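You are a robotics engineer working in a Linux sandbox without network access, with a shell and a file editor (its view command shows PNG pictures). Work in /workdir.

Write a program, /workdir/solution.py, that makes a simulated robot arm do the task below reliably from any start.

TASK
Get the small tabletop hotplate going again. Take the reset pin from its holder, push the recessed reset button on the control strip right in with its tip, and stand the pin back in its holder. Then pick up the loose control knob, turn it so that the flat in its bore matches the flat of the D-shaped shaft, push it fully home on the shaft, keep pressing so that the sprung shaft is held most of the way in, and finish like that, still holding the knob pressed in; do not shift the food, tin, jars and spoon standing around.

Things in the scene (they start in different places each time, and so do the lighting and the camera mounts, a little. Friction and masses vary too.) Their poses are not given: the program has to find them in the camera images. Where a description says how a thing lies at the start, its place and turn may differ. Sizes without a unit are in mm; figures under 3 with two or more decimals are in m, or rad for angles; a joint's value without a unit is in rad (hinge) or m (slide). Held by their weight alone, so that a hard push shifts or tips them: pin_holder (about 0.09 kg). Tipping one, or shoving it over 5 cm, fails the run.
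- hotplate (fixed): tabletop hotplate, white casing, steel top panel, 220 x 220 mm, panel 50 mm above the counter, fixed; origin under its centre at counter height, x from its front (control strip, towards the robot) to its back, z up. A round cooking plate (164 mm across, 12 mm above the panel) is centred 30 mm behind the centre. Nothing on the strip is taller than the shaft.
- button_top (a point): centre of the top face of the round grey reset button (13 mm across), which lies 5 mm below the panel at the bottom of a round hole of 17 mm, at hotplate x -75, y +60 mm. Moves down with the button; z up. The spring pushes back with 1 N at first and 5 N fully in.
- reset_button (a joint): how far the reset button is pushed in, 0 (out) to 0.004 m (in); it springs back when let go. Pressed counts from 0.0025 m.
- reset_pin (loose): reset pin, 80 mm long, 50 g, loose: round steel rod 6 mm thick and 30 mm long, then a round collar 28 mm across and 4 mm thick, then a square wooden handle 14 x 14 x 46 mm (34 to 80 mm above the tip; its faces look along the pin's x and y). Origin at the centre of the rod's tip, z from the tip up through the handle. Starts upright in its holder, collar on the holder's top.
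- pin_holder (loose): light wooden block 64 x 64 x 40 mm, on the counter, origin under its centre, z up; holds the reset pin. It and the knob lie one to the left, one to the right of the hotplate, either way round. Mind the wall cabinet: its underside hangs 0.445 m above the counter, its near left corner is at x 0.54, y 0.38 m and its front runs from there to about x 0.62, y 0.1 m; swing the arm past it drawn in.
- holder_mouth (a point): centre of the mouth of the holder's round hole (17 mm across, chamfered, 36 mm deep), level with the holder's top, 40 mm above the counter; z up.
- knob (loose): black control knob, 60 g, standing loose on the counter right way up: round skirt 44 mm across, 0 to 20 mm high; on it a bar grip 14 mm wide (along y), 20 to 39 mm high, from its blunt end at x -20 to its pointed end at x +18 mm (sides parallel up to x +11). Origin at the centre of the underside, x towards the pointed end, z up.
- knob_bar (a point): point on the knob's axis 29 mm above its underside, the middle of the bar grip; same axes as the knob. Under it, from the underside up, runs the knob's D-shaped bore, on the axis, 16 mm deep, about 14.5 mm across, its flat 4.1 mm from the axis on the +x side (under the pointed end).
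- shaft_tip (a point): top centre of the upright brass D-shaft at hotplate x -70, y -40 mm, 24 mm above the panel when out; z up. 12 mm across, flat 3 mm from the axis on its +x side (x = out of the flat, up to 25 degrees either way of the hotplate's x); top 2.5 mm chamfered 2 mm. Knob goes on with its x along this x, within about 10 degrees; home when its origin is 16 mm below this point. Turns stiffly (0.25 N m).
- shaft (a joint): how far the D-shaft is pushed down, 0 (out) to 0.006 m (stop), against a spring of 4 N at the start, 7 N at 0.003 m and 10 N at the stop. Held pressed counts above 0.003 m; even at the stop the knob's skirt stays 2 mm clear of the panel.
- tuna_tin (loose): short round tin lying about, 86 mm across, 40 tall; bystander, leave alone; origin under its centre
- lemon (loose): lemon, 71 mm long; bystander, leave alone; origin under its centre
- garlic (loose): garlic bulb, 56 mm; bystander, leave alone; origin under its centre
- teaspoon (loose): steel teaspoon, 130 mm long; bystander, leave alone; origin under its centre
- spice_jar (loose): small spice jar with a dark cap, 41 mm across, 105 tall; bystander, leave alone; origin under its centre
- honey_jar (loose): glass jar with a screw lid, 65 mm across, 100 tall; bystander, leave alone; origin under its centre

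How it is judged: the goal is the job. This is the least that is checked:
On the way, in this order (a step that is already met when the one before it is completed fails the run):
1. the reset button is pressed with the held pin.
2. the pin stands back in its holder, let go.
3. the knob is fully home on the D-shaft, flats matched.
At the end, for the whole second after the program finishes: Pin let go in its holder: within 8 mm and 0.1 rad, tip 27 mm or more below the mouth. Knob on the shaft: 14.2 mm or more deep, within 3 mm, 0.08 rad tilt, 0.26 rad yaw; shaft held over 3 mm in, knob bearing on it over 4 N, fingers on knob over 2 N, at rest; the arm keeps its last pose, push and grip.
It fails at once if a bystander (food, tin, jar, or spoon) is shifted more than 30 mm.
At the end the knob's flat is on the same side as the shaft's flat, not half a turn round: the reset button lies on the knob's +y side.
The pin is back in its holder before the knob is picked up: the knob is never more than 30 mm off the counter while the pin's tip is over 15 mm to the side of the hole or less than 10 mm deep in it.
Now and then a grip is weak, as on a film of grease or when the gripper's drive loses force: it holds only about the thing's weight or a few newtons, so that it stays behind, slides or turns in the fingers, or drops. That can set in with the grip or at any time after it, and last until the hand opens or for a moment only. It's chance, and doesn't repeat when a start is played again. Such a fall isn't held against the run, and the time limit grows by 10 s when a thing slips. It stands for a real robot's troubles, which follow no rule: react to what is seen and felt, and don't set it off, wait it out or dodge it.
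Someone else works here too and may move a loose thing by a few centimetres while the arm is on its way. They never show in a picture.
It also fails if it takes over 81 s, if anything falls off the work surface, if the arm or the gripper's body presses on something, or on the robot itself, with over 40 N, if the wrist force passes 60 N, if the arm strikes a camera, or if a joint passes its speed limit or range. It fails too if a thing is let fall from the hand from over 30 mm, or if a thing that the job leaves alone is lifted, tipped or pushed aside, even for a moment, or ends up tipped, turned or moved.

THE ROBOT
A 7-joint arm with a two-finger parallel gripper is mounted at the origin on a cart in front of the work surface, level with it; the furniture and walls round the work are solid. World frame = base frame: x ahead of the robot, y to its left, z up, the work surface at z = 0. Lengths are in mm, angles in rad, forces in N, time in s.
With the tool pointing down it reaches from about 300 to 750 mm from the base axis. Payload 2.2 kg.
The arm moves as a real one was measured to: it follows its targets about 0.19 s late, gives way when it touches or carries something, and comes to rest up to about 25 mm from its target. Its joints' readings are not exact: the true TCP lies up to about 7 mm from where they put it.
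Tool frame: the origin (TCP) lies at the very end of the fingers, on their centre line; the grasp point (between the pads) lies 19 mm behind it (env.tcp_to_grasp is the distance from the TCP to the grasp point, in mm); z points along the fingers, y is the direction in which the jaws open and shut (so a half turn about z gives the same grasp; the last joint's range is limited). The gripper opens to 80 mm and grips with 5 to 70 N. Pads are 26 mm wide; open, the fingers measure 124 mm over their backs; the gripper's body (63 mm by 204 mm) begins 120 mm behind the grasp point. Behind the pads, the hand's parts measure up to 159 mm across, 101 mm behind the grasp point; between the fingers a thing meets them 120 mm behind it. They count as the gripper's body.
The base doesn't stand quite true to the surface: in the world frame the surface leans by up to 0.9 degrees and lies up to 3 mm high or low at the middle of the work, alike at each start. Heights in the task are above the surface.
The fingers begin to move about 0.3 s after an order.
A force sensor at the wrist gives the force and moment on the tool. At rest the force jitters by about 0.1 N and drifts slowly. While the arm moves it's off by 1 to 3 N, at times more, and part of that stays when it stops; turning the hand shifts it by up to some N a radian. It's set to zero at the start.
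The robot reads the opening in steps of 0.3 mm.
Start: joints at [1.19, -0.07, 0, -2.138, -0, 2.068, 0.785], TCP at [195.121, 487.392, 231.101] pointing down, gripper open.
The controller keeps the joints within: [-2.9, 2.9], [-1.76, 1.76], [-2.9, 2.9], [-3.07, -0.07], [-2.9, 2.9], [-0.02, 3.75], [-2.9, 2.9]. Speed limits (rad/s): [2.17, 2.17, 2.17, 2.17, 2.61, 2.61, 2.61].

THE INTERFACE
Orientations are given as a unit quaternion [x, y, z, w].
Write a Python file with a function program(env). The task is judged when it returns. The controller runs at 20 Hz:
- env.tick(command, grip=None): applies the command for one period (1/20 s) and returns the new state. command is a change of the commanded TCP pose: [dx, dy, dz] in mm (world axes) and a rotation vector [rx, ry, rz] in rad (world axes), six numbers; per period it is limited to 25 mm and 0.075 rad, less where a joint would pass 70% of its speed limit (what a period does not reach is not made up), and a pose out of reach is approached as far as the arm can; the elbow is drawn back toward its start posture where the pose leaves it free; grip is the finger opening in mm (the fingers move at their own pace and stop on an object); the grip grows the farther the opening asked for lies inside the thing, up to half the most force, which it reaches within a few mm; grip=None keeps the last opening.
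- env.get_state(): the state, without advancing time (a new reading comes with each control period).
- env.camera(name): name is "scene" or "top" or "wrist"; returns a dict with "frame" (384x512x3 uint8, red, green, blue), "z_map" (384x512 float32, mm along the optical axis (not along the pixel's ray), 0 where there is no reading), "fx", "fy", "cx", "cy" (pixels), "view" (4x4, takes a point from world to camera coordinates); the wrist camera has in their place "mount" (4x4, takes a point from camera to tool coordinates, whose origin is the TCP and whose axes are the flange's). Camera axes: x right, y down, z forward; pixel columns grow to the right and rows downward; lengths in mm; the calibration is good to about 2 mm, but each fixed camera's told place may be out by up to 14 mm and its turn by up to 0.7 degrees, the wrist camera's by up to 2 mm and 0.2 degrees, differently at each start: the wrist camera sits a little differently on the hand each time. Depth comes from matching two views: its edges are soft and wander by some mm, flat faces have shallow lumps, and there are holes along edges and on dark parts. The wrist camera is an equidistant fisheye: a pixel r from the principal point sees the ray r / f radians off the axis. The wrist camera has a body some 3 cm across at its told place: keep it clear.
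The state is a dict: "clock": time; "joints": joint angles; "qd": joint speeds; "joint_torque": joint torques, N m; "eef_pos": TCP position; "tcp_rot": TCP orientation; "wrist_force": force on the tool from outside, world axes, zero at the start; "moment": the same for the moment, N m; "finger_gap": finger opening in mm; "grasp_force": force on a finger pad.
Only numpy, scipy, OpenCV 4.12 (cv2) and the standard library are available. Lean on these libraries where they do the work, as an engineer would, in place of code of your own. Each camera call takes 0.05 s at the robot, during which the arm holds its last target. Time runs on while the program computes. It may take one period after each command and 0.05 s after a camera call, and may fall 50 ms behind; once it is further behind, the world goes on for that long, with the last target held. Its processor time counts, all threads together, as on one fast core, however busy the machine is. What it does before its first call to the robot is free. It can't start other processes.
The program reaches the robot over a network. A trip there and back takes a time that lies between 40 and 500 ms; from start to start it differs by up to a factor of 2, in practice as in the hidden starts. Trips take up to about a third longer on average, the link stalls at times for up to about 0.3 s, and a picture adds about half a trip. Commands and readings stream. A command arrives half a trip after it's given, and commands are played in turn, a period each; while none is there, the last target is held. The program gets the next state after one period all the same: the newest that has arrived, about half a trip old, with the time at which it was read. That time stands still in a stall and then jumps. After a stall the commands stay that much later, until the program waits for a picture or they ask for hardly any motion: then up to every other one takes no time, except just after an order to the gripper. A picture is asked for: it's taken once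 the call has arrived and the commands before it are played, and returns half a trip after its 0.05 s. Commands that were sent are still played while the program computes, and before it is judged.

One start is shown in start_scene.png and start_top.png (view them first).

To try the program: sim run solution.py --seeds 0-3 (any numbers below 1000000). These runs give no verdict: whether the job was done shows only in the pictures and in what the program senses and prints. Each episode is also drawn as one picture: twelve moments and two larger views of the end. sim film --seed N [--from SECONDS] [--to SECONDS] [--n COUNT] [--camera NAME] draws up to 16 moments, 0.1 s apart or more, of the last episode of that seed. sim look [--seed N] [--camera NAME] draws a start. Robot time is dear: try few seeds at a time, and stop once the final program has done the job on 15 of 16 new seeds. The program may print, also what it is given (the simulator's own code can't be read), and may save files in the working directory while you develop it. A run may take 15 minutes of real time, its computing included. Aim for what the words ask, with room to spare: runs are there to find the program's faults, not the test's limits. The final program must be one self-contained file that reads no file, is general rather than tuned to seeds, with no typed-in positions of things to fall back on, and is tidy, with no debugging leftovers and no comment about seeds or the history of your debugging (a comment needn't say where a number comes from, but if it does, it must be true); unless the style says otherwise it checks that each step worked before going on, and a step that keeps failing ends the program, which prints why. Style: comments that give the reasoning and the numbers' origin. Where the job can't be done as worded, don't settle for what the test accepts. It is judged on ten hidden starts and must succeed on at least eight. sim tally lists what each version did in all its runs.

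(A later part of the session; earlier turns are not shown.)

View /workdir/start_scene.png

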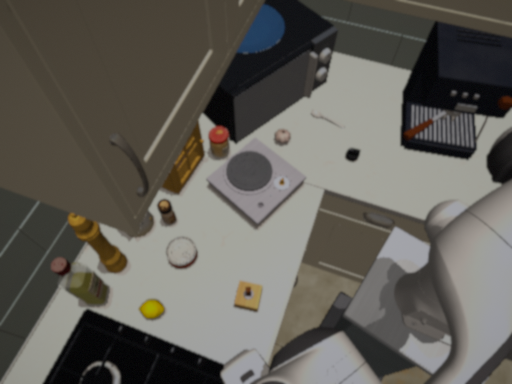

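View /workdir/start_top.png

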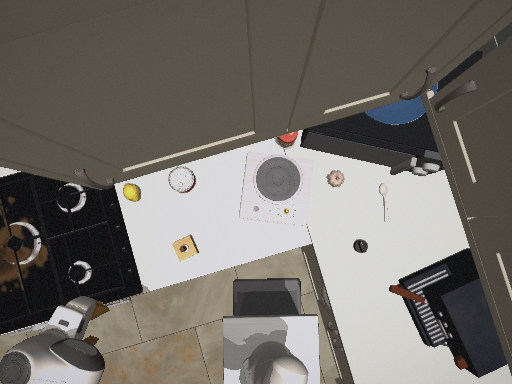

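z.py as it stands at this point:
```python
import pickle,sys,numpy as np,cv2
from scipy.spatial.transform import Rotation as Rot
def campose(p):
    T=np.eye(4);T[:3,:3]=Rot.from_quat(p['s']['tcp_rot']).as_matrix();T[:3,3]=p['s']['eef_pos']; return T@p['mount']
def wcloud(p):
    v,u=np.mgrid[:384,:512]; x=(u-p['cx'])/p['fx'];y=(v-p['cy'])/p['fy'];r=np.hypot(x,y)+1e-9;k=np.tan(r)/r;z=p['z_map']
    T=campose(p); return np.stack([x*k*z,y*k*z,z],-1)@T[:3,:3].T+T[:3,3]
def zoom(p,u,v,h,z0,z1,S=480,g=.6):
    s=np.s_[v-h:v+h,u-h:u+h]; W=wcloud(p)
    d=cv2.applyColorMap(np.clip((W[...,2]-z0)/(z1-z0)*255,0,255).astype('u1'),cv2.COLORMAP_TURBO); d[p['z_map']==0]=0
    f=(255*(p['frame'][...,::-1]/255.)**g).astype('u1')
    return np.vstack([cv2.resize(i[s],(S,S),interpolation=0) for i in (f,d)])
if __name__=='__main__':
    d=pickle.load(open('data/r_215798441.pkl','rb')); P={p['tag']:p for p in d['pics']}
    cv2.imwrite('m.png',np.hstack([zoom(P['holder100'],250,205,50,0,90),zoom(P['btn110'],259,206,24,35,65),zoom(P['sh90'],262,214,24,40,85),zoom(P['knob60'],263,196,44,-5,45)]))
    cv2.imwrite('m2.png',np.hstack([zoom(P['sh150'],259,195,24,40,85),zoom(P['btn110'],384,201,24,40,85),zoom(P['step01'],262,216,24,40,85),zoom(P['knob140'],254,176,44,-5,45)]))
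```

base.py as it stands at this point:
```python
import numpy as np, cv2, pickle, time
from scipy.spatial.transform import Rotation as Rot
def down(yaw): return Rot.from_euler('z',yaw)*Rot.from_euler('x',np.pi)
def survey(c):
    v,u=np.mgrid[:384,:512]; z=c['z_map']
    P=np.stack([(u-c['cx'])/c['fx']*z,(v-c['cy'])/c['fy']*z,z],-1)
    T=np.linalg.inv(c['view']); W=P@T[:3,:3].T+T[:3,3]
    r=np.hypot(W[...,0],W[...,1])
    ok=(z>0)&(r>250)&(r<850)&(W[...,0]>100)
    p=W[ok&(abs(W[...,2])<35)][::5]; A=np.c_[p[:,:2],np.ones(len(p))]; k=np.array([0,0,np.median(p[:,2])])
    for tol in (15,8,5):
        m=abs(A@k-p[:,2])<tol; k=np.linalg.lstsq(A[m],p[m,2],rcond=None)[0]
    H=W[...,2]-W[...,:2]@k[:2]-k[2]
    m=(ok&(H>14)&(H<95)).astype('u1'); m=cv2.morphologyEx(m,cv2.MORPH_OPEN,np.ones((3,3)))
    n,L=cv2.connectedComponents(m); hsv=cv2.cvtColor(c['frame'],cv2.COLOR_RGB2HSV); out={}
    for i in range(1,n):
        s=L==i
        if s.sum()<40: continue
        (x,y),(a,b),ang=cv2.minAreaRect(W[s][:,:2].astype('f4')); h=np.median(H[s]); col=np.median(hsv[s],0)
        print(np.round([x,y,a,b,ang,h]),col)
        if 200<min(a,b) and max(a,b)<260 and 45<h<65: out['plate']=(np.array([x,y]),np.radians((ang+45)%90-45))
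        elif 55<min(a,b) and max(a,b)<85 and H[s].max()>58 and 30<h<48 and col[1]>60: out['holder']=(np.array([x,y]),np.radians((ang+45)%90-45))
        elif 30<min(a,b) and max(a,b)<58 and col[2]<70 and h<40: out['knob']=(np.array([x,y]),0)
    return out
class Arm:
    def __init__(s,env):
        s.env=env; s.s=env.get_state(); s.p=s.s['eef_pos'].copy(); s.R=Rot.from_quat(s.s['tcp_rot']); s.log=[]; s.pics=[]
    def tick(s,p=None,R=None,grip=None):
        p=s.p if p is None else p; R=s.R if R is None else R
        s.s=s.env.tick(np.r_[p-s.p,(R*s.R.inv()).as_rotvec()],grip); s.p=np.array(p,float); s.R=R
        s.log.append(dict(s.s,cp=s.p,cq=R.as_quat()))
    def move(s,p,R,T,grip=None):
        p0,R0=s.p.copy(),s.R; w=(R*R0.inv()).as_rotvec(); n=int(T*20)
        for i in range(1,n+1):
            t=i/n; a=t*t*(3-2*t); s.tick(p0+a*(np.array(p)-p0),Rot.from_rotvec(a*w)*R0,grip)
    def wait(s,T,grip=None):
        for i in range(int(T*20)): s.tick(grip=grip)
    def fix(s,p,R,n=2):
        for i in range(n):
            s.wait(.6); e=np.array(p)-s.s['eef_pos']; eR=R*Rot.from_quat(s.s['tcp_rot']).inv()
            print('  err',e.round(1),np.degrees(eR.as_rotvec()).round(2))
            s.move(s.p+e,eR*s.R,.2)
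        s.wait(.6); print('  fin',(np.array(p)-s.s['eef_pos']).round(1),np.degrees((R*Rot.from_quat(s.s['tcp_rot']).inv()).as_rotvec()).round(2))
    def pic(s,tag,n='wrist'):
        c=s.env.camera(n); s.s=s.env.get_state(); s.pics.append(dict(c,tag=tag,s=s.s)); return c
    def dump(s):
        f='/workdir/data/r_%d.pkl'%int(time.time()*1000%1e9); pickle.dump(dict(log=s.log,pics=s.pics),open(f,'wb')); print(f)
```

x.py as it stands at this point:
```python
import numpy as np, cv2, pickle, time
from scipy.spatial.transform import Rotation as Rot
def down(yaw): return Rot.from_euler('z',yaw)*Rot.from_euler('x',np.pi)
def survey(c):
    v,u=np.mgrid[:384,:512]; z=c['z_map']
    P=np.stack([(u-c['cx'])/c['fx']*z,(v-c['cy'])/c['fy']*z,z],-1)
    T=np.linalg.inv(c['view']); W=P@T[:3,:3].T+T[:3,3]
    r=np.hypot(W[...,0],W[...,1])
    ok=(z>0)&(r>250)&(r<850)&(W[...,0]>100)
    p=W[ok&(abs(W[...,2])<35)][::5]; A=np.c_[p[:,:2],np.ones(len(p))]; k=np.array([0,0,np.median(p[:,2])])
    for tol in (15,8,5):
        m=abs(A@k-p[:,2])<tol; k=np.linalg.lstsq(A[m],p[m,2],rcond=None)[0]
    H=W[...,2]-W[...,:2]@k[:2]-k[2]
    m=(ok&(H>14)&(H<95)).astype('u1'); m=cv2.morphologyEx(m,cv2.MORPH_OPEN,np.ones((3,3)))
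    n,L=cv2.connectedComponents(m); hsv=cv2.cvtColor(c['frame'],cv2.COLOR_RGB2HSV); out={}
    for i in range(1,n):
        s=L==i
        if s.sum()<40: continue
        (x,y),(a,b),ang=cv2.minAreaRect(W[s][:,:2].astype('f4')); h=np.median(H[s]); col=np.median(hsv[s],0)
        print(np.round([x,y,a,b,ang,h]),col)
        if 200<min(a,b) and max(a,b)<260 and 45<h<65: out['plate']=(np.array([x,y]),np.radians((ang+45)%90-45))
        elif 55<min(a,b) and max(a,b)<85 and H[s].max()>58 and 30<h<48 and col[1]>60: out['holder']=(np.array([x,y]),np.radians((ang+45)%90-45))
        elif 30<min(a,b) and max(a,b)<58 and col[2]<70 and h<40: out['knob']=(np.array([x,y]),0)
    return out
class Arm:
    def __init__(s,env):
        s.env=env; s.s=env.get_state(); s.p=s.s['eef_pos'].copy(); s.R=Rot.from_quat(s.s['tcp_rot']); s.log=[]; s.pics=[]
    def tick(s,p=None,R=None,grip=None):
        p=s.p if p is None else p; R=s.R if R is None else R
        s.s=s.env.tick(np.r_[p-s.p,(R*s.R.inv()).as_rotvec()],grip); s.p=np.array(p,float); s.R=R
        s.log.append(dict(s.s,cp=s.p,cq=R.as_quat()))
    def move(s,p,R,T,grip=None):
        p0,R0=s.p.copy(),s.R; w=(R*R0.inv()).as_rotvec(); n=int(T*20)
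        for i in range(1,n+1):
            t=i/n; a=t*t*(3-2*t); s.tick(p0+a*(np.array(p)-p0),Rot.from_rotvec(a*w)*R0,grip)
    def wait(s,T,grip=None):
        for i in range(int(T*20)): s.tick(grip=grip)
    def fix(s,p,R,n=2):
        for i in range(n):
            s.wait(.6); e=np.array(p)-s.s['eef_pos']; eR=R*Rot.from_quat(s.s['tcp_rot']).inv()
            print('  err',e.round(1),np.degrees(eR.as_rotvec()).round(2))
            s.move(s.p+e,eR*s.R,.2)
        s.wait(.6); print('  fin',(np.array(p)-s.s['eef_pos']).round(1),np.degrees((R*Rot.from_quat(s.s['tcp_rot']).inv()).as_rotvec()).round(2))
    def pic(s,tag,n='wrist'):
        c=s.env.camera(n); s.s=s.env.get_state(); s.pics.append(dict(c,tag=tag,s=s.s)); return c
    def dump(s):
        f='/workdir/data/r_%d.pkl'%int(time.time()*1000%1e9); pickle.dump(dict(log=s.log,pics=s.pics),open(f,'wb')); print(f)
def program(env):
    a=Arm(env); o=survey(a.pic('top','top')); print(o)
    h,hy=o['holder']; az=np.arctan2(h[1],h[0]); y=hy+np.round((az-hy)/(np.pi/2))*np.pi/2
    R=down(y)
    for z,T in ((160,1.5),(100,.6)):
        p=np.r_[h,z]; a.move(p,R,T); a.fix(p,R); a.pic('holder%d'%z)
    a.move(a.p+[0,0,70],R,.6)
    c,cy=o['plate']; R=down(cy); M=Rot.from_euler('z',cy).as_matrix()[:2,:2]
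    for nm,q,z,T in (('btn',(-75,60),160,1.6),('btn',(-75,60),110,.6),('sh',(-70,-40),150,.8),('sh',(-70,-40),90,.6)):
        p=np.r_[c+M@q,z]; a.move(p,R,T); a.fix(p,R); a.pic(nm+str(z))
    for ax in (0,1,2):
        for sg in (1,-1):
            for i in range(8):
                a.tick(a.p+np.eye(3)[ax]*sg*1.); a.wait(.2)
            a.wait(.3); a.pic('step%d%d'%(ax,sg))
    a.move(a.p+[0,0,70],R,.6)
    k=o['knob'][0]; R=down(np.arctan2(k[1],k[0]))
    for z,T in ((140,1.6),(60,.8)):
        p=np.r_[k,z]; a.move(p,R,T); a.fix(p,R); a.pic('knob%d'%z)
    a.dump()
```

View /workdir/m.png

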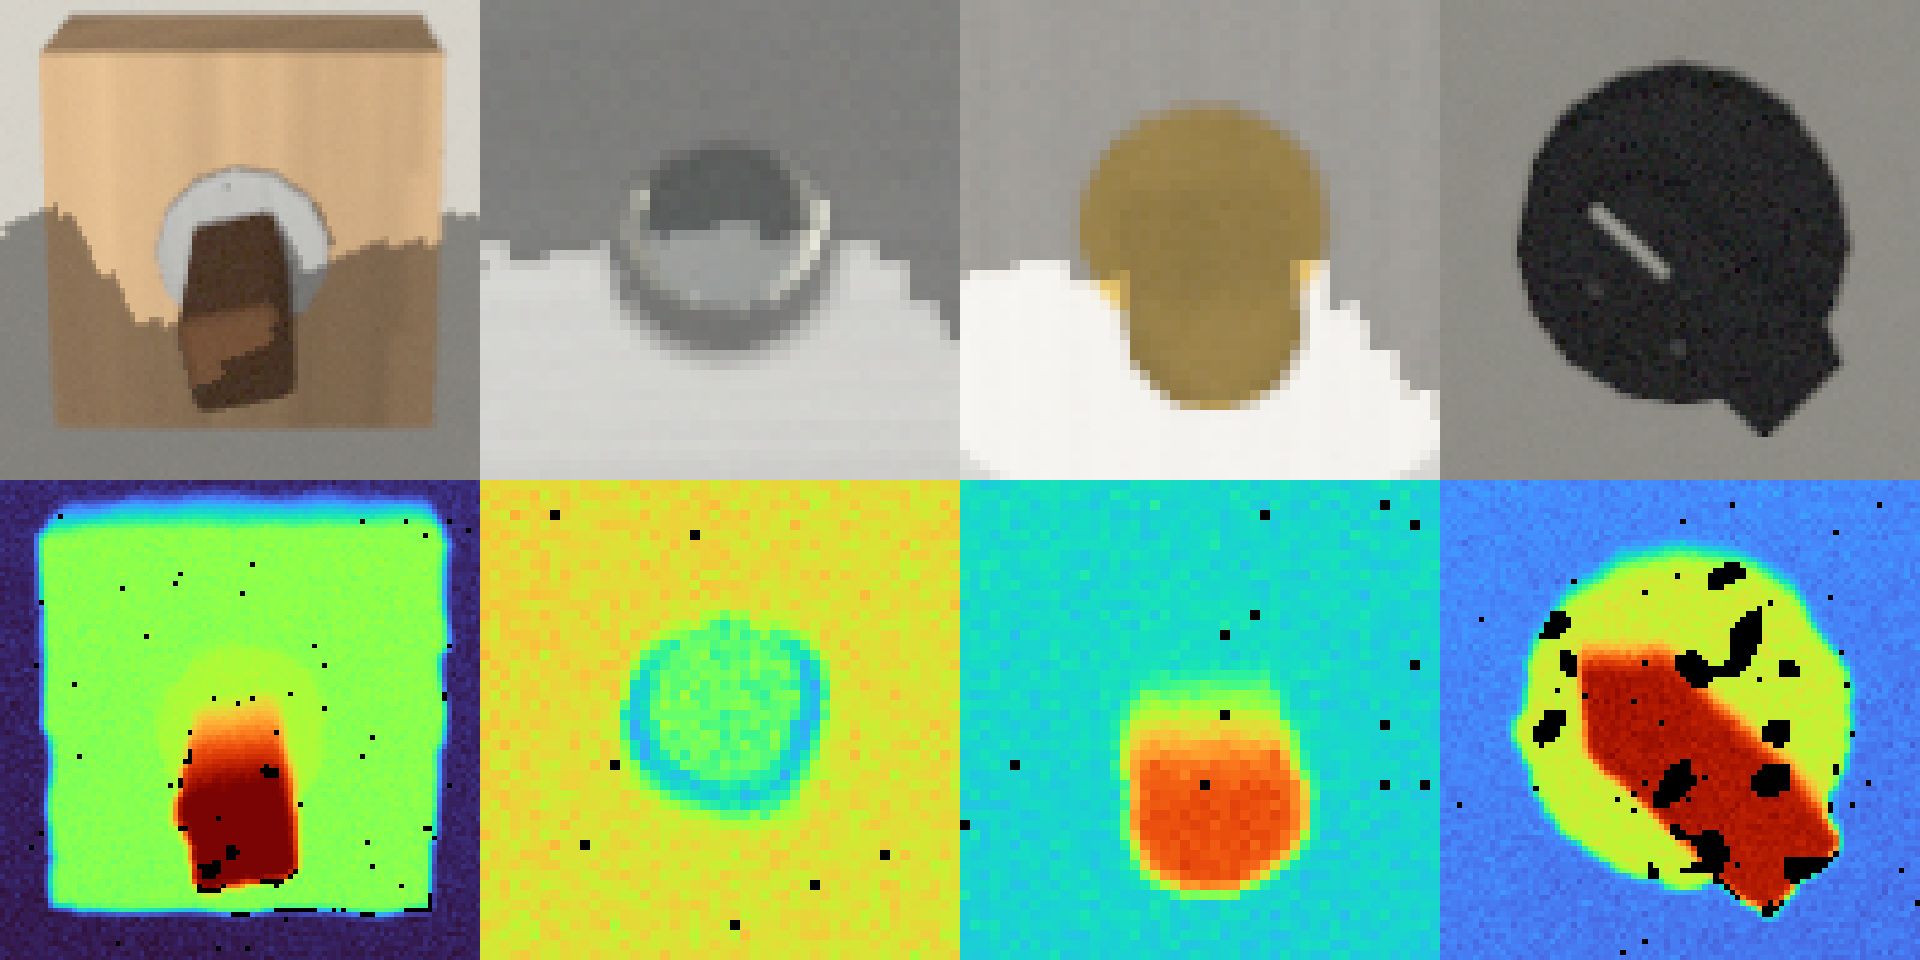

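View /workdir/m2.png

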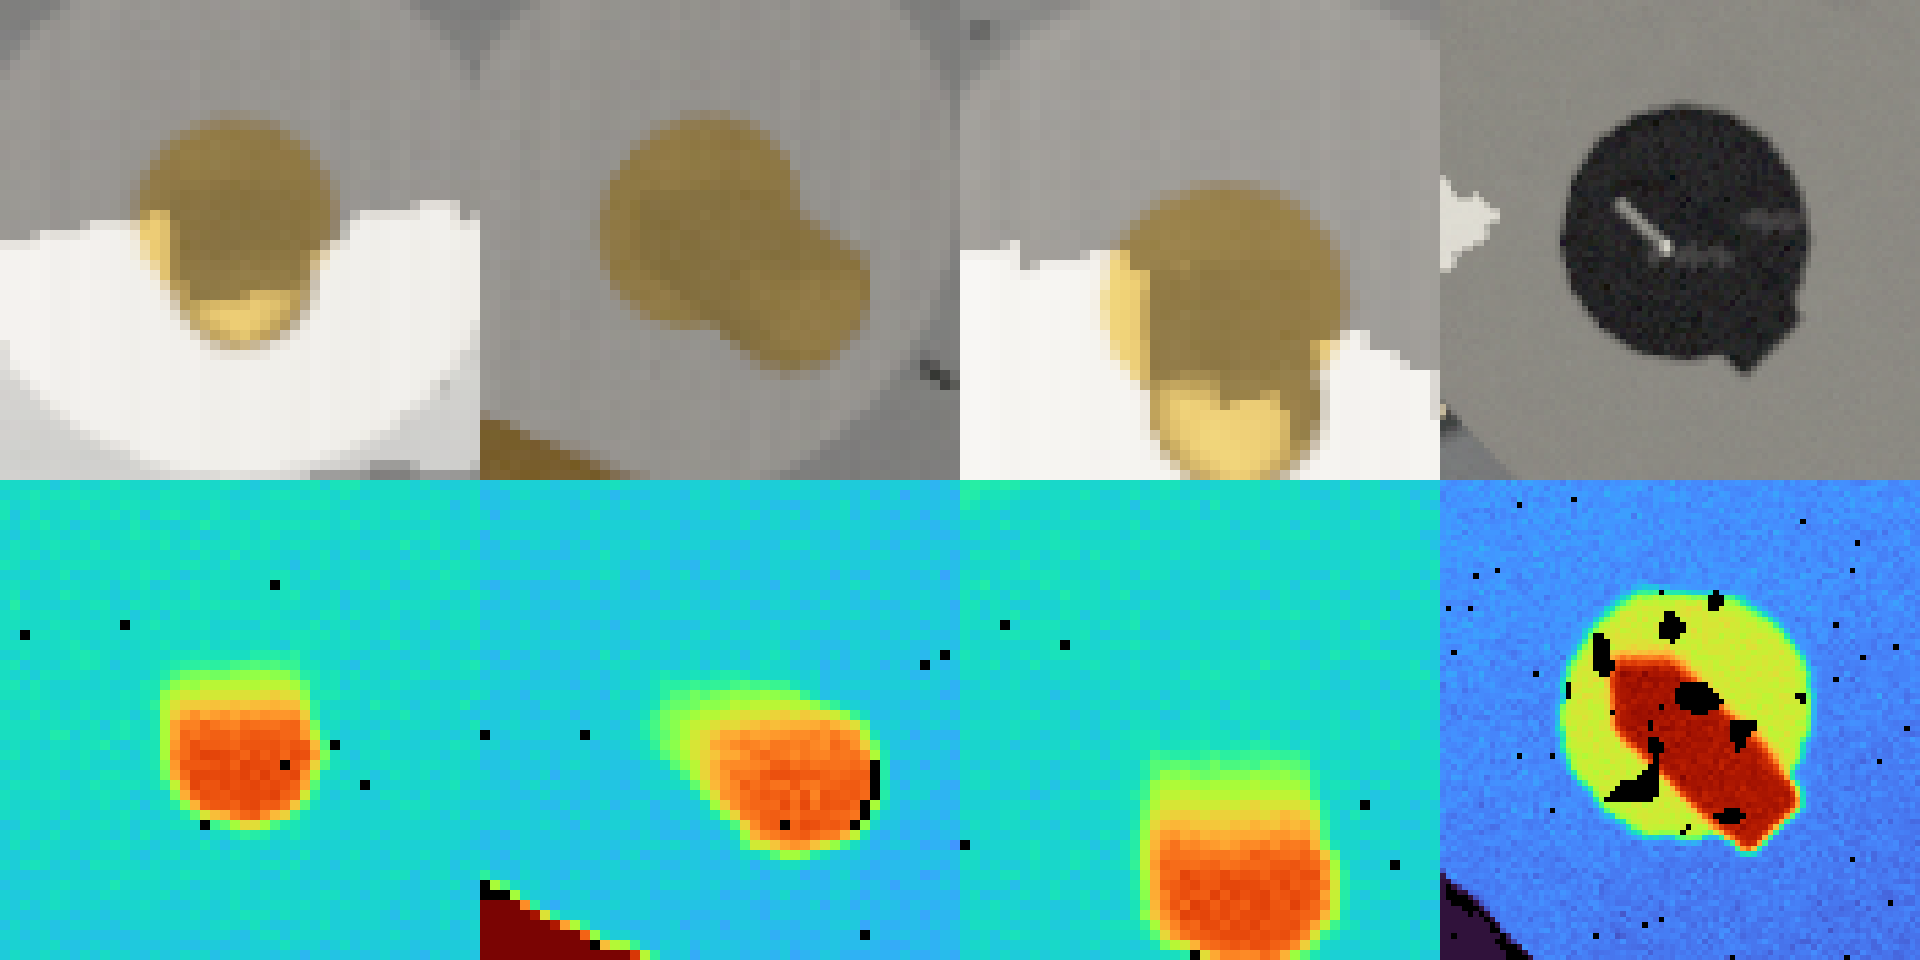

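```bash
cd /workdir; cat > kin.py <<'E'
import numpy as np
from scipy.spatial.transform import Rotation as Rot
DH=[(0,333,0),(0,0,-np.pi/2),(0,316,np.pi/2),(82.5,0,np.pi/2),(-82.5,384,-np.pi/2),(0,0,np.pi/2),(88,0,np.pi/2)]
def frames(q):
    T=np.eye(4);out=[]
    for (a,d,al),t in zip(DH,q):
        ca,sa,c,s=np.cos(al),np.sin(al),np.cos(t),np.sin(t)
        T=T@np.array([[c,-s,0,a],[s*ca,c*ca,-sa,-d*sa],[s*sa,c*sa,ca,d*ca],[0,0,0,1]]);out.append(T)
    return out
def jac(q,p):
    return np.array([np.r_[np.cross(T[:3,2],p-T[:3,3]),T[:3,2]] for T in frames(q)]).T
def plot(series,W=1800,H=130):
    import cv2
    rows=[]
    for name,ys in series:
        im=np.full((H,W,3),255,'u1'); ys=np.atleast_2d(ys); lo,hi=np.nanmin(ys),np.nanmax(ys)+1e-9
        if lo<0<hi: y0=int((H-5)-(0-lo)/(hi-lo)*(H-10)); cv2.line(im,(0,y0),(W,y0),(200,200,200))
        for y,c in zip(ys,[(0,0,255),(0,150,0),(255,0,0),(0,0,0)]):
            cv2.polylines(im,[np.c_[np.linspace(0,W-1,len(y)),(H-5)-(y-lo)/(hi-lo)*(H-10)].astype('i4')],False,c)
        cv2.putText(im,'%s [%.2f %.2f]'%(name,lo,hi),(5,15),0,.5,(0,0,0)); im[-1]=0; rows.append(im)
    cv2.imwrite('m.png',np.vstack(rows))
E
cat > a1.py <<'E'
from kin import *; from z import *
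np.set_printoptions(suppress=True,linewidth=200,precision=2)
d=pickle.load(open('data/r_215798441.pkl','rb')); L=d['log']
for l in L[::200]:
    T=frames(l['joints'])[-1]; print(np.linalg.inv(T)@np.r_[l['eef_pos'],1], Rot.from_matrix(T[:3,:3].T@Rot.from_quat(l['tcp_rot']).as_matrix()).as_rotvec(), l['joints'])
E=[];V=[]
dp=np.array([195.121,487.392,231.101])-np.array([194.19,484.93,224.74]); 
R0=Rot.from_euler('z',1.19)*Rot.from_euler('x',np.pi); dR=R0*Rot.from_quat(L[0]['tcp_rot']).inv(); print(dR.as_rotvec())
for i,l in enumerate(L):
    c=L[max(i-5,0)]; J=jac(l['joints'],l['eef_pos'])
    e=np.r_[c['cp']+dp-l['eef_pos'],(Rot.from_quat(c['cq'])*Rot.from_quat(L[0]['tcp_rot']).inv()*R0*Rot.from_quat(l['tcp_rot']).inv()).as_rotvec()]
    e[3:]=(Rot.from_quat(c['cq'])*Rot.from_quat(L[0]['tcp_rot']).inv()*R0*Rot.from_quat(l['tcp_rot']).inv()).as_rotvec()
    E.append(np.linalg.pinv(J)@e);V.append(l['qd'])
E=np.array(E)*1000;V=np.array(V)*100
plot([('j%d'%(j+1),[np.clip(E[:,j],-40,40),np.clip(V[:,j],-10,10)]) for j in range(7)])
for p in d['pics']:
    if p['tag'][:2] in('sh','st','bt'):
        W=wcloud(p); ok=p['z_map']>0
        m=ok&(np.hypot(W[...,0]-460,W[...,1]-5)<25)
        z0=np.median(W[m][:,2]); top=m&(W[...,2]>z0+21.5); c=W[top].mean(0)
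        r=m&(W[...,2]>z0+5)&(W[...,2]<z0+19)&(W[...,0]>c[0])
        Q=W[r]-c; Q=Q@Rot.from_euler('z',-.21).as_matrix(); Q=Q[abs(Q[:,1])<4]
        k=np.polyfit(Q[:,1],Q[:,0],1)
        print(p['tag'],z0.round(1),c,len(Q),np.degrees(-k[0]).round(1),k[1].round(2),p['s']['eef_pos'])
E
python3 a1.py
```

View /workdir/m.png

```text
[ -0.   -0.  312.3   1. ] [ 0.   -0.   -0.79] [ 1.19 -0.06 -0.   -2.14  0.    2.07  0.78]
[ -0.   -0.  312.3   1. ] [ 0.   -0.   -0.79] [ 0.36 -0.11 -0.13 -2.38 -0.02  2.27  1.23]
[ -0.   -0.  312.3   1. ] [ 0.   -0.   -0.79] [ 0.05 -0.07 -0.04 -2.54 -0.01  2.48  1.03]
[ -0.   -0.  312.3   1. ] [ 0.   -0.   -0.79] [ 0.03 -0.05 -0.01 -2.53 -0.    2.48  1.03]
[ -0.   -0.  312.3   1. ] [ 0.   -0.   -0.78] [-0.42 -0.04 -0.06 -2.61 -0.    2.57  0.79]
[ 0.01 -0.    0.  ]
btn160 53.9 [459.54  25.34 252.61] 3 65.4 18.38 [468.64 105.29 159.76]
btn110 53.4 [457.66  24.62 197.87] 18 37.8 21.84 [468.02 105.85 110.  ]
sh150 54.2 [447.03   5.33  76.81] 50 -26.3 5.15 [452.26   6.29 149.73]
sh90 54.0 [446.14   5.07  76.72] 80 -41.0 4.87 [451.64   7.16  90.29]
step01 54.0 [446.32   4.31  76.65] 94 -11.5 3.47 [459.44   7.15  91.92]
step0-1 53.9 [446.23   4.16  76.52] 90 -29.7 4.51 [458.7    7.3   91.39]
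Traceback (most recent call last):
  File "/workdir/a1.py", line 23, in <module>
    k=np.polyfit(Q[:,1],Q[:,0],1)
TypeError: expected non-empty vector for x
```

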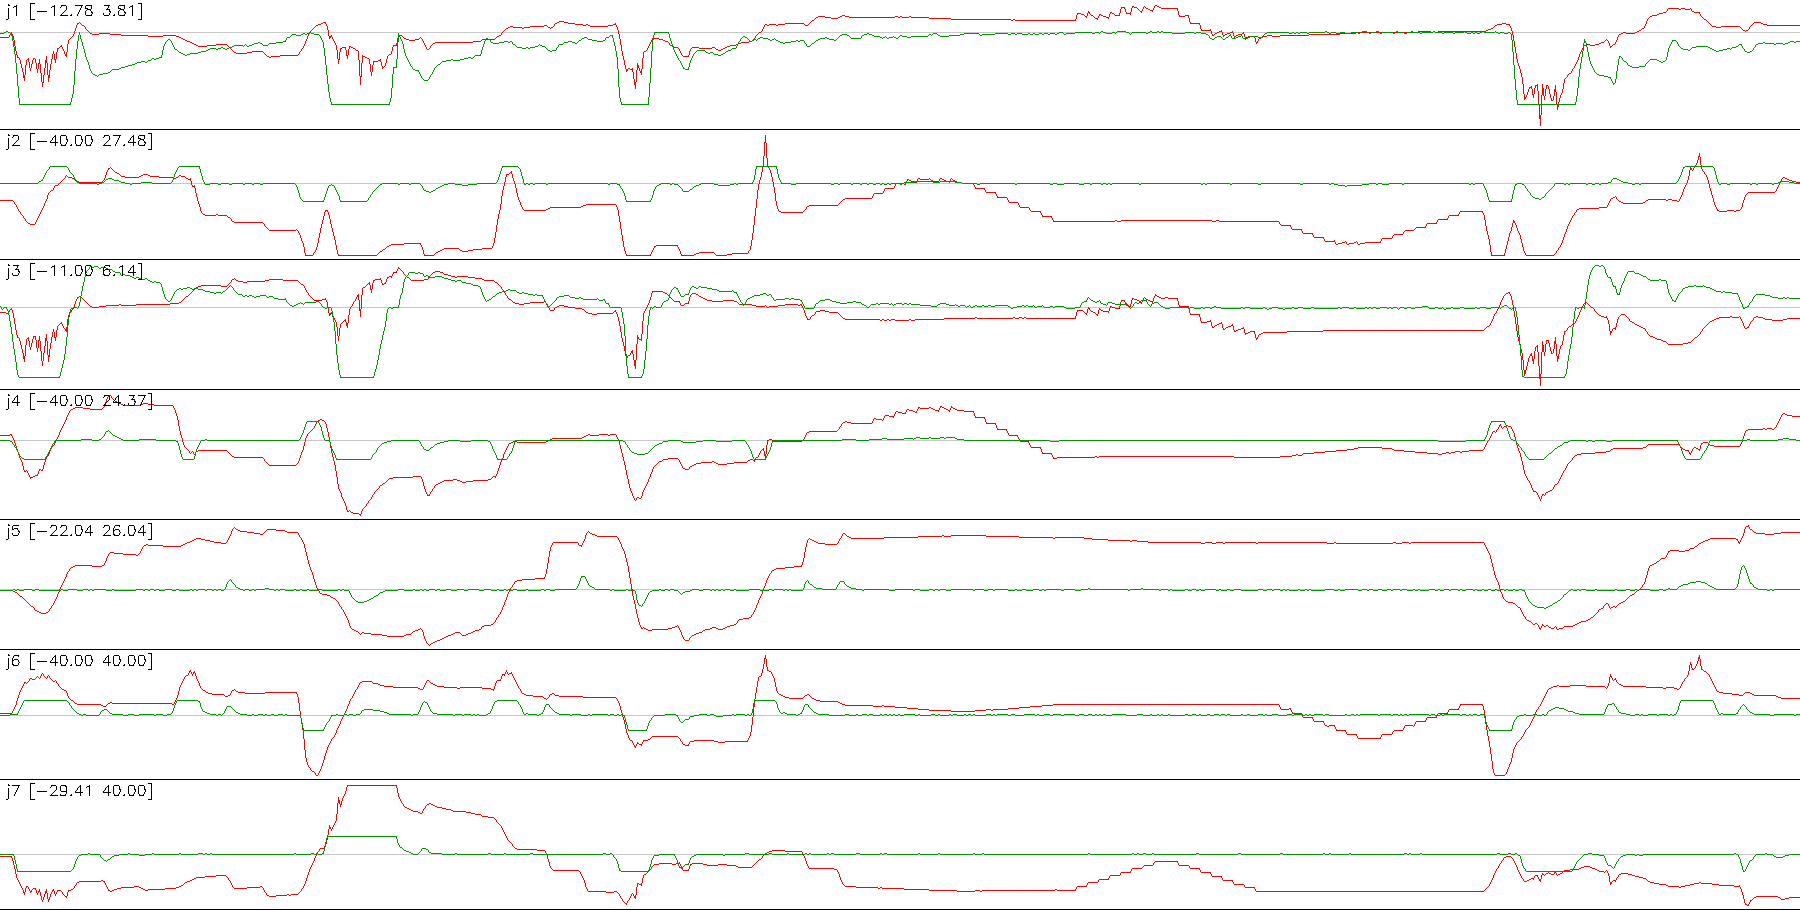

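```bash
cd /workdir; cat > a1.py <<'E'
from kin import *; from z import *
np.set_printoptions(suppress=True,linewidth=200,precision=2)
d=pickle.load(open('data/r_215798441.pkl','rb')); L=d['log']
E=[];V=[]
dp=np.array([195.121,487.392,231.101])-np.array([194.19,484.93,224.74]); 
R0=Rot.from_euler('z',1.19)*Rot.from_euler('x',np.pi)
for i,l in enumerate(L):
    c=L[max(i-5,0)]; J=jac(l['joints'],l['eef_pos']); J[:3]/=1000
    e=np.r_[(c['cp']+dp-l['eef_pos'])/1000,(Rot.from_quat(c['cq'])*Rot.from_quat(L[0]['tcp_rot']).inv()*R0*Rot.from_quat(l['tcp_rot']).inv()).as_rotvec()]
    T=frames(l['joints'])[-1]; Jf=jac(l['joints'],T[:3,3]+107*T[:3,2]); Jf[:3]/=1000
    K=np.diag([40,30,50,25,35,25,10])+Jf.T@np.diag([750,750,750,15,15,15])@Jf
    E.append(K@np.linalg.pinv(J)@e);V.append(l['qd'])
E=np.array(E);V=np.array(V)*20
plot([('j%d'%(j+1),[np.clip(E[:,j],-4,4),np.clip(V[:,j],-1,1)]) for j in range(7)])
for p in d['pics']:
    if p['tag'][:2] in('sh','st','bt'):
        W=wcloud(p); ok=p['z_map']>0
        m=ok&(np.hypot(W[...,0]-447,W[...,1]-5)<15)&(W[...,2]<85)
        z0=np.median(W[m][:,2]); top=m&(W[...,2]>z0+21.5); c=W[top].mean(0)
        r=m&(W[...,2]>z0+4)&(W[...,2]<z0+19)
        Q=W[r]-c; Q=Q@Rot.from_euler('z',-.21).as_matrix(); Q=Q[(abs(Q[:,1])<4)&(Q[:,0]>2)]
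        k=np.polyfit(Q[:,1],Q[:,0],1)
        print(p['tag'],z0.round(1),c,len(Q),np.degrees(-k[0]).round(1),k[1].round(2),p['s']['eef_pos'])
E
python3 a1.py
```

View /workdir/m.png

```text
btn160 53.5 [445.21   9.18  75.93] 43 7.8 3.91 [468.64 105.29 159.76]
btn110 53.2 [444.16   7.41  75.8 ] 48 5.4 3.87 [468.02 105.85 110.  ]
sh150 54.3 [446.94   5.34  76.88] 49 2.9 4.01 [452.26   6.29 149.73]
sh90 54.1 [446.11   5.04  76.73] 83 0.2 3.61 [451.64   7.16  90.29]
step01 54.1 [446.2    4.31  76.72] 100 1.3 3.25 [459.44   7.15  91.92]
step0-1 54.0 [446.26   4.17  76.57] 93 2.6 3.12 [458.7    7.3   91.39]
step11 54.0 [446.17   5.02  76.68] 91 -3.2 3.38 [458.55  13.53  91.39]
step1-1 54.0 [446.14   4.62  76.63] 94 2.6 3.41 [458.67   9.45  91.42]
step21 54.1 [446.14   4.37  76.51] 88 4.9 3.23 [460.     9.17  93.94]
step2-1 54.1 [446.29   4.61  76.61] 88 2.8 3.15 [458.11   9.07  92.61]
```

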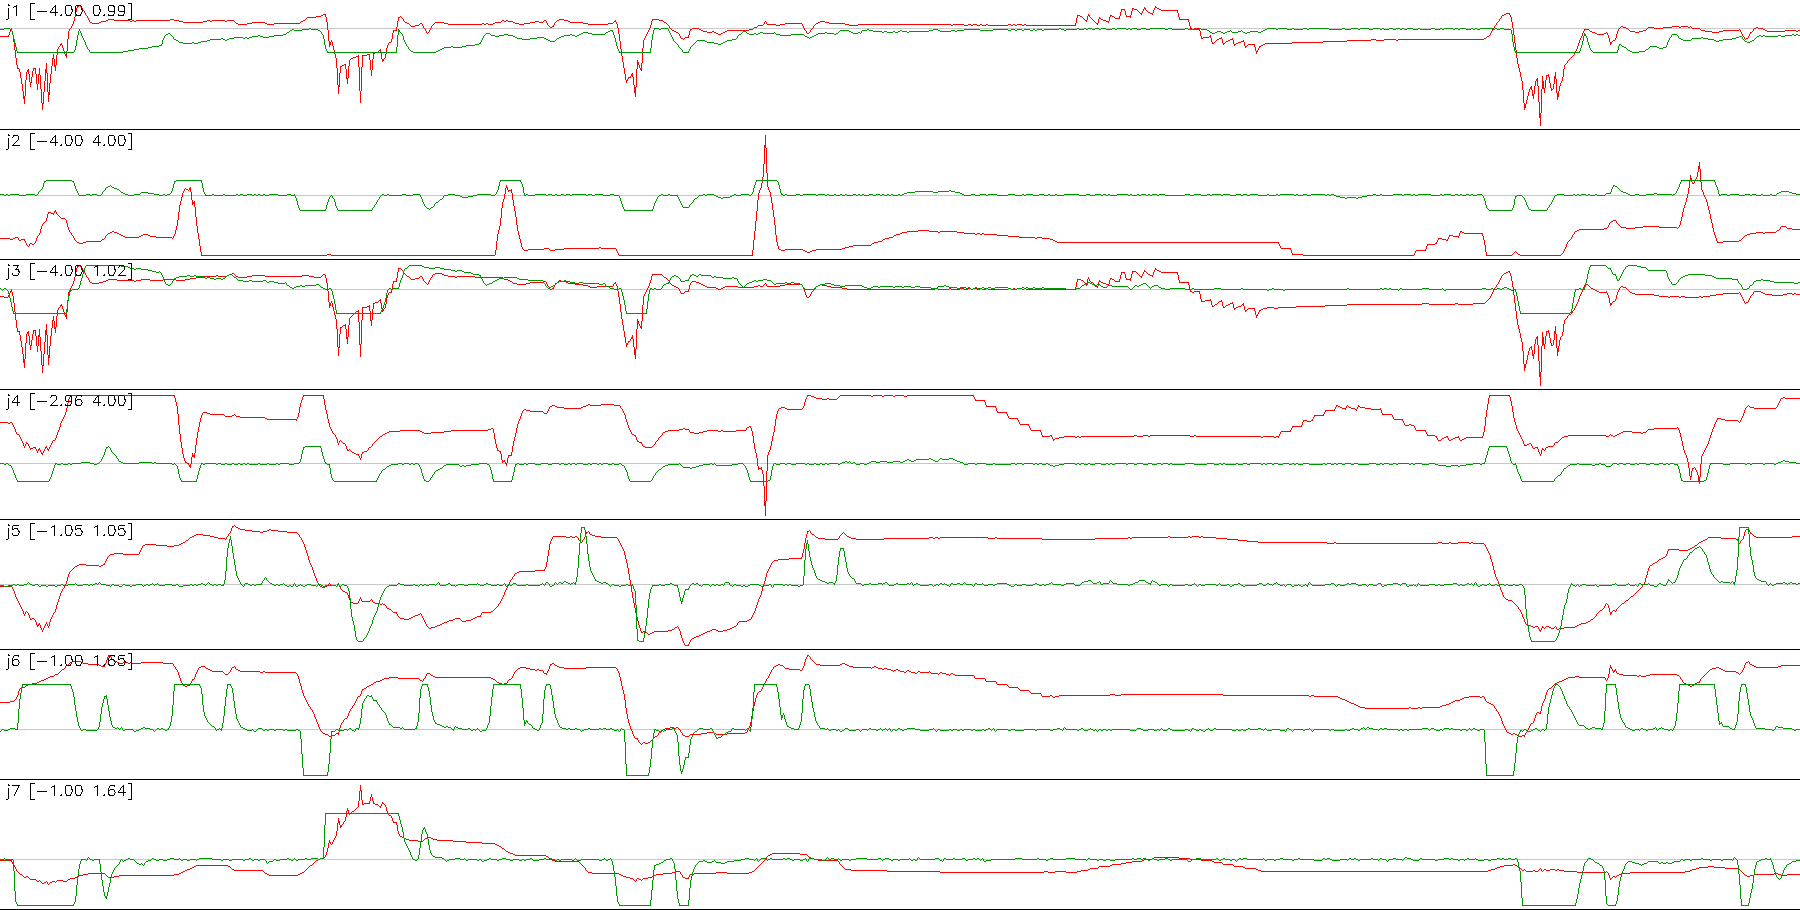

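```bash
cd /workdir; cat > arm.py <<'E'
import numpy as np, cv2
from scipy.spatial.transform import Rotation as Rot
DT=0.05
UP=np.array([0,0,1.])
LINKS=[(0,333,0),(0,0,-np.pi/2),(0,316,np.pi/2),(82.5,0,np.pi/2),(-82.5,384,-np.pi/2),(0,0,np.pi/2),(88,0,np.pi/2)]
FRICTION=np.array([.45,1.0,.45,1.1,.6,.5,.3])
def down(yaw): return Rot.from_euler('z',yaw)*Rot.from_euler('x',np.pi)
def arm_model(q,tcp):
    T=np.eye(4); axes=[]; origins=[]
    for (a,d,al),t in zip(LINKS,q):
        ca,sa,c,s=np.cos(al),np.sin(al),np.cos(t),np.sin(t)
        T=T@np.array([[c,-s,0,a],[s*ca,c*ca,-sa,-d*sa],[s*sa,c*sa,ca,d*ca],[0,0,0,1]]); axes.append(T[:3,2]); origins.append(T[:3,3])
    axes=np.array(axes); origins=np.array(origins)
    J=np.c_[np.cross(axes,tcp-origins),axes].T
    Jf=np.c_[np.cross(axes,origins[-1]+107*axes[-1]-origins)/1000,axes].T
    K=np.diag([40,30,50,25,35,25,10])+Jf.T@np.diag([750,750,750,15,15,15])@Jf
    return J,J@np.linalg.inv(K)
class Arm:
    LAG=6
    def __init__(s,env):
        s.env=env; s.state=env.get_state(); s.p=s.pos.copy(); s.R=s.rot
        s.cp,s.cR=s.p.copy(),s.R; s.trim=np.zeros(6); s.side=np.zeros(7); s.past=[(s.p,s.R)]*s.LAG; s.quiet=0
        s.log=[]; s.pics=[]
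    pos=property(lambda s:s.state['eef_pos'])
    rot=property(lambda s:Rot.from_quat(s.state['tcp_rot']))
    def error(s,p,R): return np.r_[p-s.pos,(R*s.rot.inv()).as_rotvec()]
    def tick(s,p=None,R=None,grip=None,track=(1,1,1,1,1,1)):
        p=s.p if p is None else np.array(p,float); R=s.R if R is None else R
        step=np.r_[p-s.p,(R*s.R.inv()).as_rotvec()]
        J,C=arm_model(s.state['joints'],s.pos); Ji=np.linalg.pinv(J)
        s.quiet=0 if np.linalg.norm(step[:3])>2.5 or np.linalg.norm(step[3:])>.01 else s.quiet+1
        e=s.error(*s.past[0])*track*(s.quiet>s.LAG)
        if np.linalg.norm(step[:3])>.1:
            u=step[:3]/np.linalg.norm(step[:3]); e[:3]-=u*(u@e[:3])
        corr=e*DT*1.5
        s.trim+=corr
        s.side=np.clip(s.side+Ji@(step+3*corr)/.0015,-1,1)
        off=s.trim+C@(FRICTION*s.side)
        cp,cR=p+off[:3],Rot.from_rotvec(off[3:])*R
        s.state=s.env.tick(np.r_[cp-s.cp,(cR*s.cR.inv()).as_rotvec()],grip)
        s.p,s.R,s.cp,s.cR=p,R,cp,cR; s.past=s.past[1:]+[(p,R)]
        s.log.append(dict(s.state,p=p,e=s.error(*s.past[0]),trim=s.trim.copy(),side=s.side,cp=cp))
    def move(s,p,R=None,speed=300,grip=None):
        R=s.R if R is None else R
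        p0,R0=s.p.copy(),s.R; w=(R*R0.inv()).as_rotvec(); d=np.linalg.norm(p-p0)
        n=int(np.ceil(max(1.5*d/speed,np.sqrt(6*d/1000),1.5*np.linalg.norm(w)/1.2,.15)/DT))
        for i in range(1,n+1):
            t=i/n; a=t*t*(3-2*t); s.tick(p0+a*(p-p0),Rot.from_rotvec(a*w)*R0,grip)
    def wait(s,T,**k):
        for i in range(round(T/DT)): s.tick(**k)
    def pic(s,tag,n='wrist'):
        c=s.env.camera(n); s.state=s.env.get_state(); s.pics.append(dict(c,tag=tag,s=s.state)); return s.pics[-1]
    def push(s,F,dist,v=15):
        f0=s.state['wrist_force'][2]; z=s.p[2]-dist
        while s.state['wrist_force'][2]-f0<F and s.p[2]>z:
            s.tick(s.p-UP*v*DT,track=np.array([1,1,0,1,1,1])*(s.state['wrist_force'][2]-f0<2))
        s.wait(.6,track=np.zeros(6)); print('push',s.pos.round(1),s.p.round(1),s.state['wrist_force'][2]-f0)
    def dump(s):
        f='/workdir/data/r_%d.pkl'%int(time.time()*1000%1e9); pickle.dump(dict(log=s.log,pics=s.pics),open(f,'wb')); print(f)
E
python3 - <<'E'
b=open('/workdir/base.py').read(); b=b[:b.index('class Arm')].replace("        print(np.round([x,y,a,b,ang,h]),col)\n","")
z=open('/workdir/z.py').read(); z=z[:z.index('def zoom')]
open('/workdir/x.py','w').write(b+z+open('/workdir/arm.py').read()+'''
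def program(env):
    a=Arm(env); o=survey(a.pic('top','top'))
    def go(p,R=None,tag=None,T=1.5,**k):
        a.move(np.array(p,float),R,**k); a.wait(T); print(tag,a.error(a.p,a.R).round(3))
        if tag: 
            c=a.pic(tag); W=wcloud(c); return W[c['z_map']>0],c['frame'][c['z_map']>0]
    h,hy=o['holder']; R=down(np.arctan2(h[1],h[0]))
    W,_=go([*h,120],R,'pin')
    t=W[(np.linalg.norm(W[:,:2]-h,axis=1)<35)&(W[:,2]>70)&(W[:,2]<105)]; zt=np.percentile(t[:,2],80); t=t[t[:,2]>zt-3]
    c,_,ang=cv2.minAreaRect(t[:,:2].astype('f4')); az=np.arctan2(h[1],h[0]); y=az+(np.radians(ang)-az+np.pi/4)%(np.pi/2)-np.pi/4
    print(c,zt,ang); Rp=down(y); g=np.r_[c,zt-43]
    go(g+[0,0,55],Rp,'pin2',grip=40); go(g,None,'pin3',speed=60); a.wait(1.2,grip=0,track=np.zeros(6)); a.pic('pin4')
    go(g+[0,0,80],None,'pinheld',T=.7)
    c,cy=o['plate']; R=down(cy); M=Rot.from_euler('z',cy).as_matrix()[:2,:2]
    b=c+M@(-75,60); W,_=go([*(b-M@(25,0)),115],R,'btnlook')
    t=W[(np.linalg.norm(W[:,:2]-b,axis=1)<25)&(W[:,2]<60)&(W[:,2]>35)]; zp=np.median(t[:,2]); b=t[t[:,2]<zp-3][:,:2].mean(0); print(b,zp)
    go([*b,zp+37+8],None,'btnhover'); a.push(10,45); a.pic('pressed')
    go([*b,125],None,None,T=0); go(g+[0,0,70]-Rp.apply([25,0,0]),Rp,'holderlook'); go(g+[0,0,40],None,'holderhover'); a.push(3,55,25); a.wait(1,grip=50,track=np.zeros(6)); a.pic('released')
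    go(g+[0,0,80],None,'pinback',T=.5,grip=80)
    k=o['knob'][0]; go([420,50,140],down(0),T=0); W,C=go([*k,70],down(np.arctan2(k[1],k[0])),'knob')
    m=(np.linalg.norm(W[:,:2]-k,axis=1)<40)&(W[:,2]>28)&(W[:,2]<50); t=W[m]; zt=np.median(t[:,2]); t=t[t[:,2]>zt-3]; kc=t[:,:2].mean(0)
    u=np.linalg.svd(t[:,:2]-kc,full_matrices=False)[2][0]; u*=np.sign(u[0]); kc+=2.5*u; Rk=down(np.arctan2(u[1],u[0]))
    go([*kc,zt+12],Rk,'knob2',grip=40); go([*kc,zt-17],None,'knob3',speed=40); a.wait(1.2,grip=0,track=np.zeros(6)); a.pic('knob4')
    go([*kc,115],None,'knobheld',T=.7)
    sh=c+M@(-70,-40); W,_=go([*(sh-M@(32,0)),108],R,'shlook')
    t=W[(np.linalg.norm(W[:,:2]-sh,axis=1)<20)&(W[:,2]<82)&(W[:,2]>68)]; zt=np.percentile(t[:,2],80); sh=t[t[:,2]>zt-2][:,:2].mean(0)+M@(1,0); print(sh,zt)
    go([*sh,zt+22+6],None,'shhover',T=2); a.push(13,50,10); a.pic('home')
    a.dump()
''')
E
sim run x.py --seeds 0
```

```text
seed 0: ran (59.42 s)
  peaks (forces smoothed over 0.04 s; joint_speed as a share of its limit): {'wrist_N': 14.43, 'joint_speed': 0.47}
  printed:
    pin [-1.278 -0.75   0.195 -0.     0.     0.003]
    (390.1309509277344, 348.03997802734375) 92.03111960288948 79.07267761230469
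    pin2 [ 0.327 -0.434  0.386 -0.004 -0.004  0.   ]
    pin3 [-0.545 -0.782 -0.312 -0.002  0.002 -0.001]
    pinheld [ 6.400e-01 -2.360e-01  2.541e+00  1.000e-03 -6.000e-03  1.000e-03]
    btnlook [ 0.411 -0.554 -0.317  0.002  0.001  0.005]
    [460.85965725 104.96851749] 53.29861269937612
    btnhover [-1.439e+00 -7.500e-02 -7.360e-01 -1.000e-03  4.000e-03  0.000e+00]
    push [463.1 105.   76. ] [460.9 105.   57.8] 12.937188546009656
    None [-1.3330e+00 -5.4400e-01  3.2779e+01  1.0000e-03 -8.0000e-03 -2.0000e-03]
    holderlook [ 0.277 -1.483  0.621 -0.    -0.002 -0.016]
    holderhover [-3.114 -0.731  1.044 -0.     0.006  0.   ]
    push [392.4 349.3  45.3] [390.1 348.   34. ] 6.775908705080953
    pinback [-2.813e+00 -2.319e+00 -2.073e+00  1.000e-03  3.000e-03  1.000e-03]
    None [ 3.3460e+00 -4.1662e+01  1.6570e+00  4.0000e-03  1.0000e-03 -2.0100e-01]
    knob [-1.481e+00  3.920e-01  1.056e+00 -3.000e-03  1.000e-03  4.000e-03]
    knob2 [-7.670e-01  1.220e-01  1.309e+00 -2.000e-03  1.000e-03 -9.000e-03]
    knob3 [-0.311 -0.024  0.294  0.     0.002  0.001]
    knobheld [-9.040e-01 -2.420e-01  1.427e+00 -9.000e-03 -1.000e-03 -1.000e-03]
    shlook [-1.479 -1.306  0.088 -0.006  0.     0.002]
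    [446.93438281   4.06214941] 77.26748254358424
    shhover [-0.94   0.174  0.326  0.001  0.001  0.001]
    push [448.3   3.7  77.8] [446.9   4.1  58.3] 14.534126940377739
    /workdir/data/r_216248426.pkl
seed 0 drawn, picture: /workdir/pics/film_4_0.png
1 run
```

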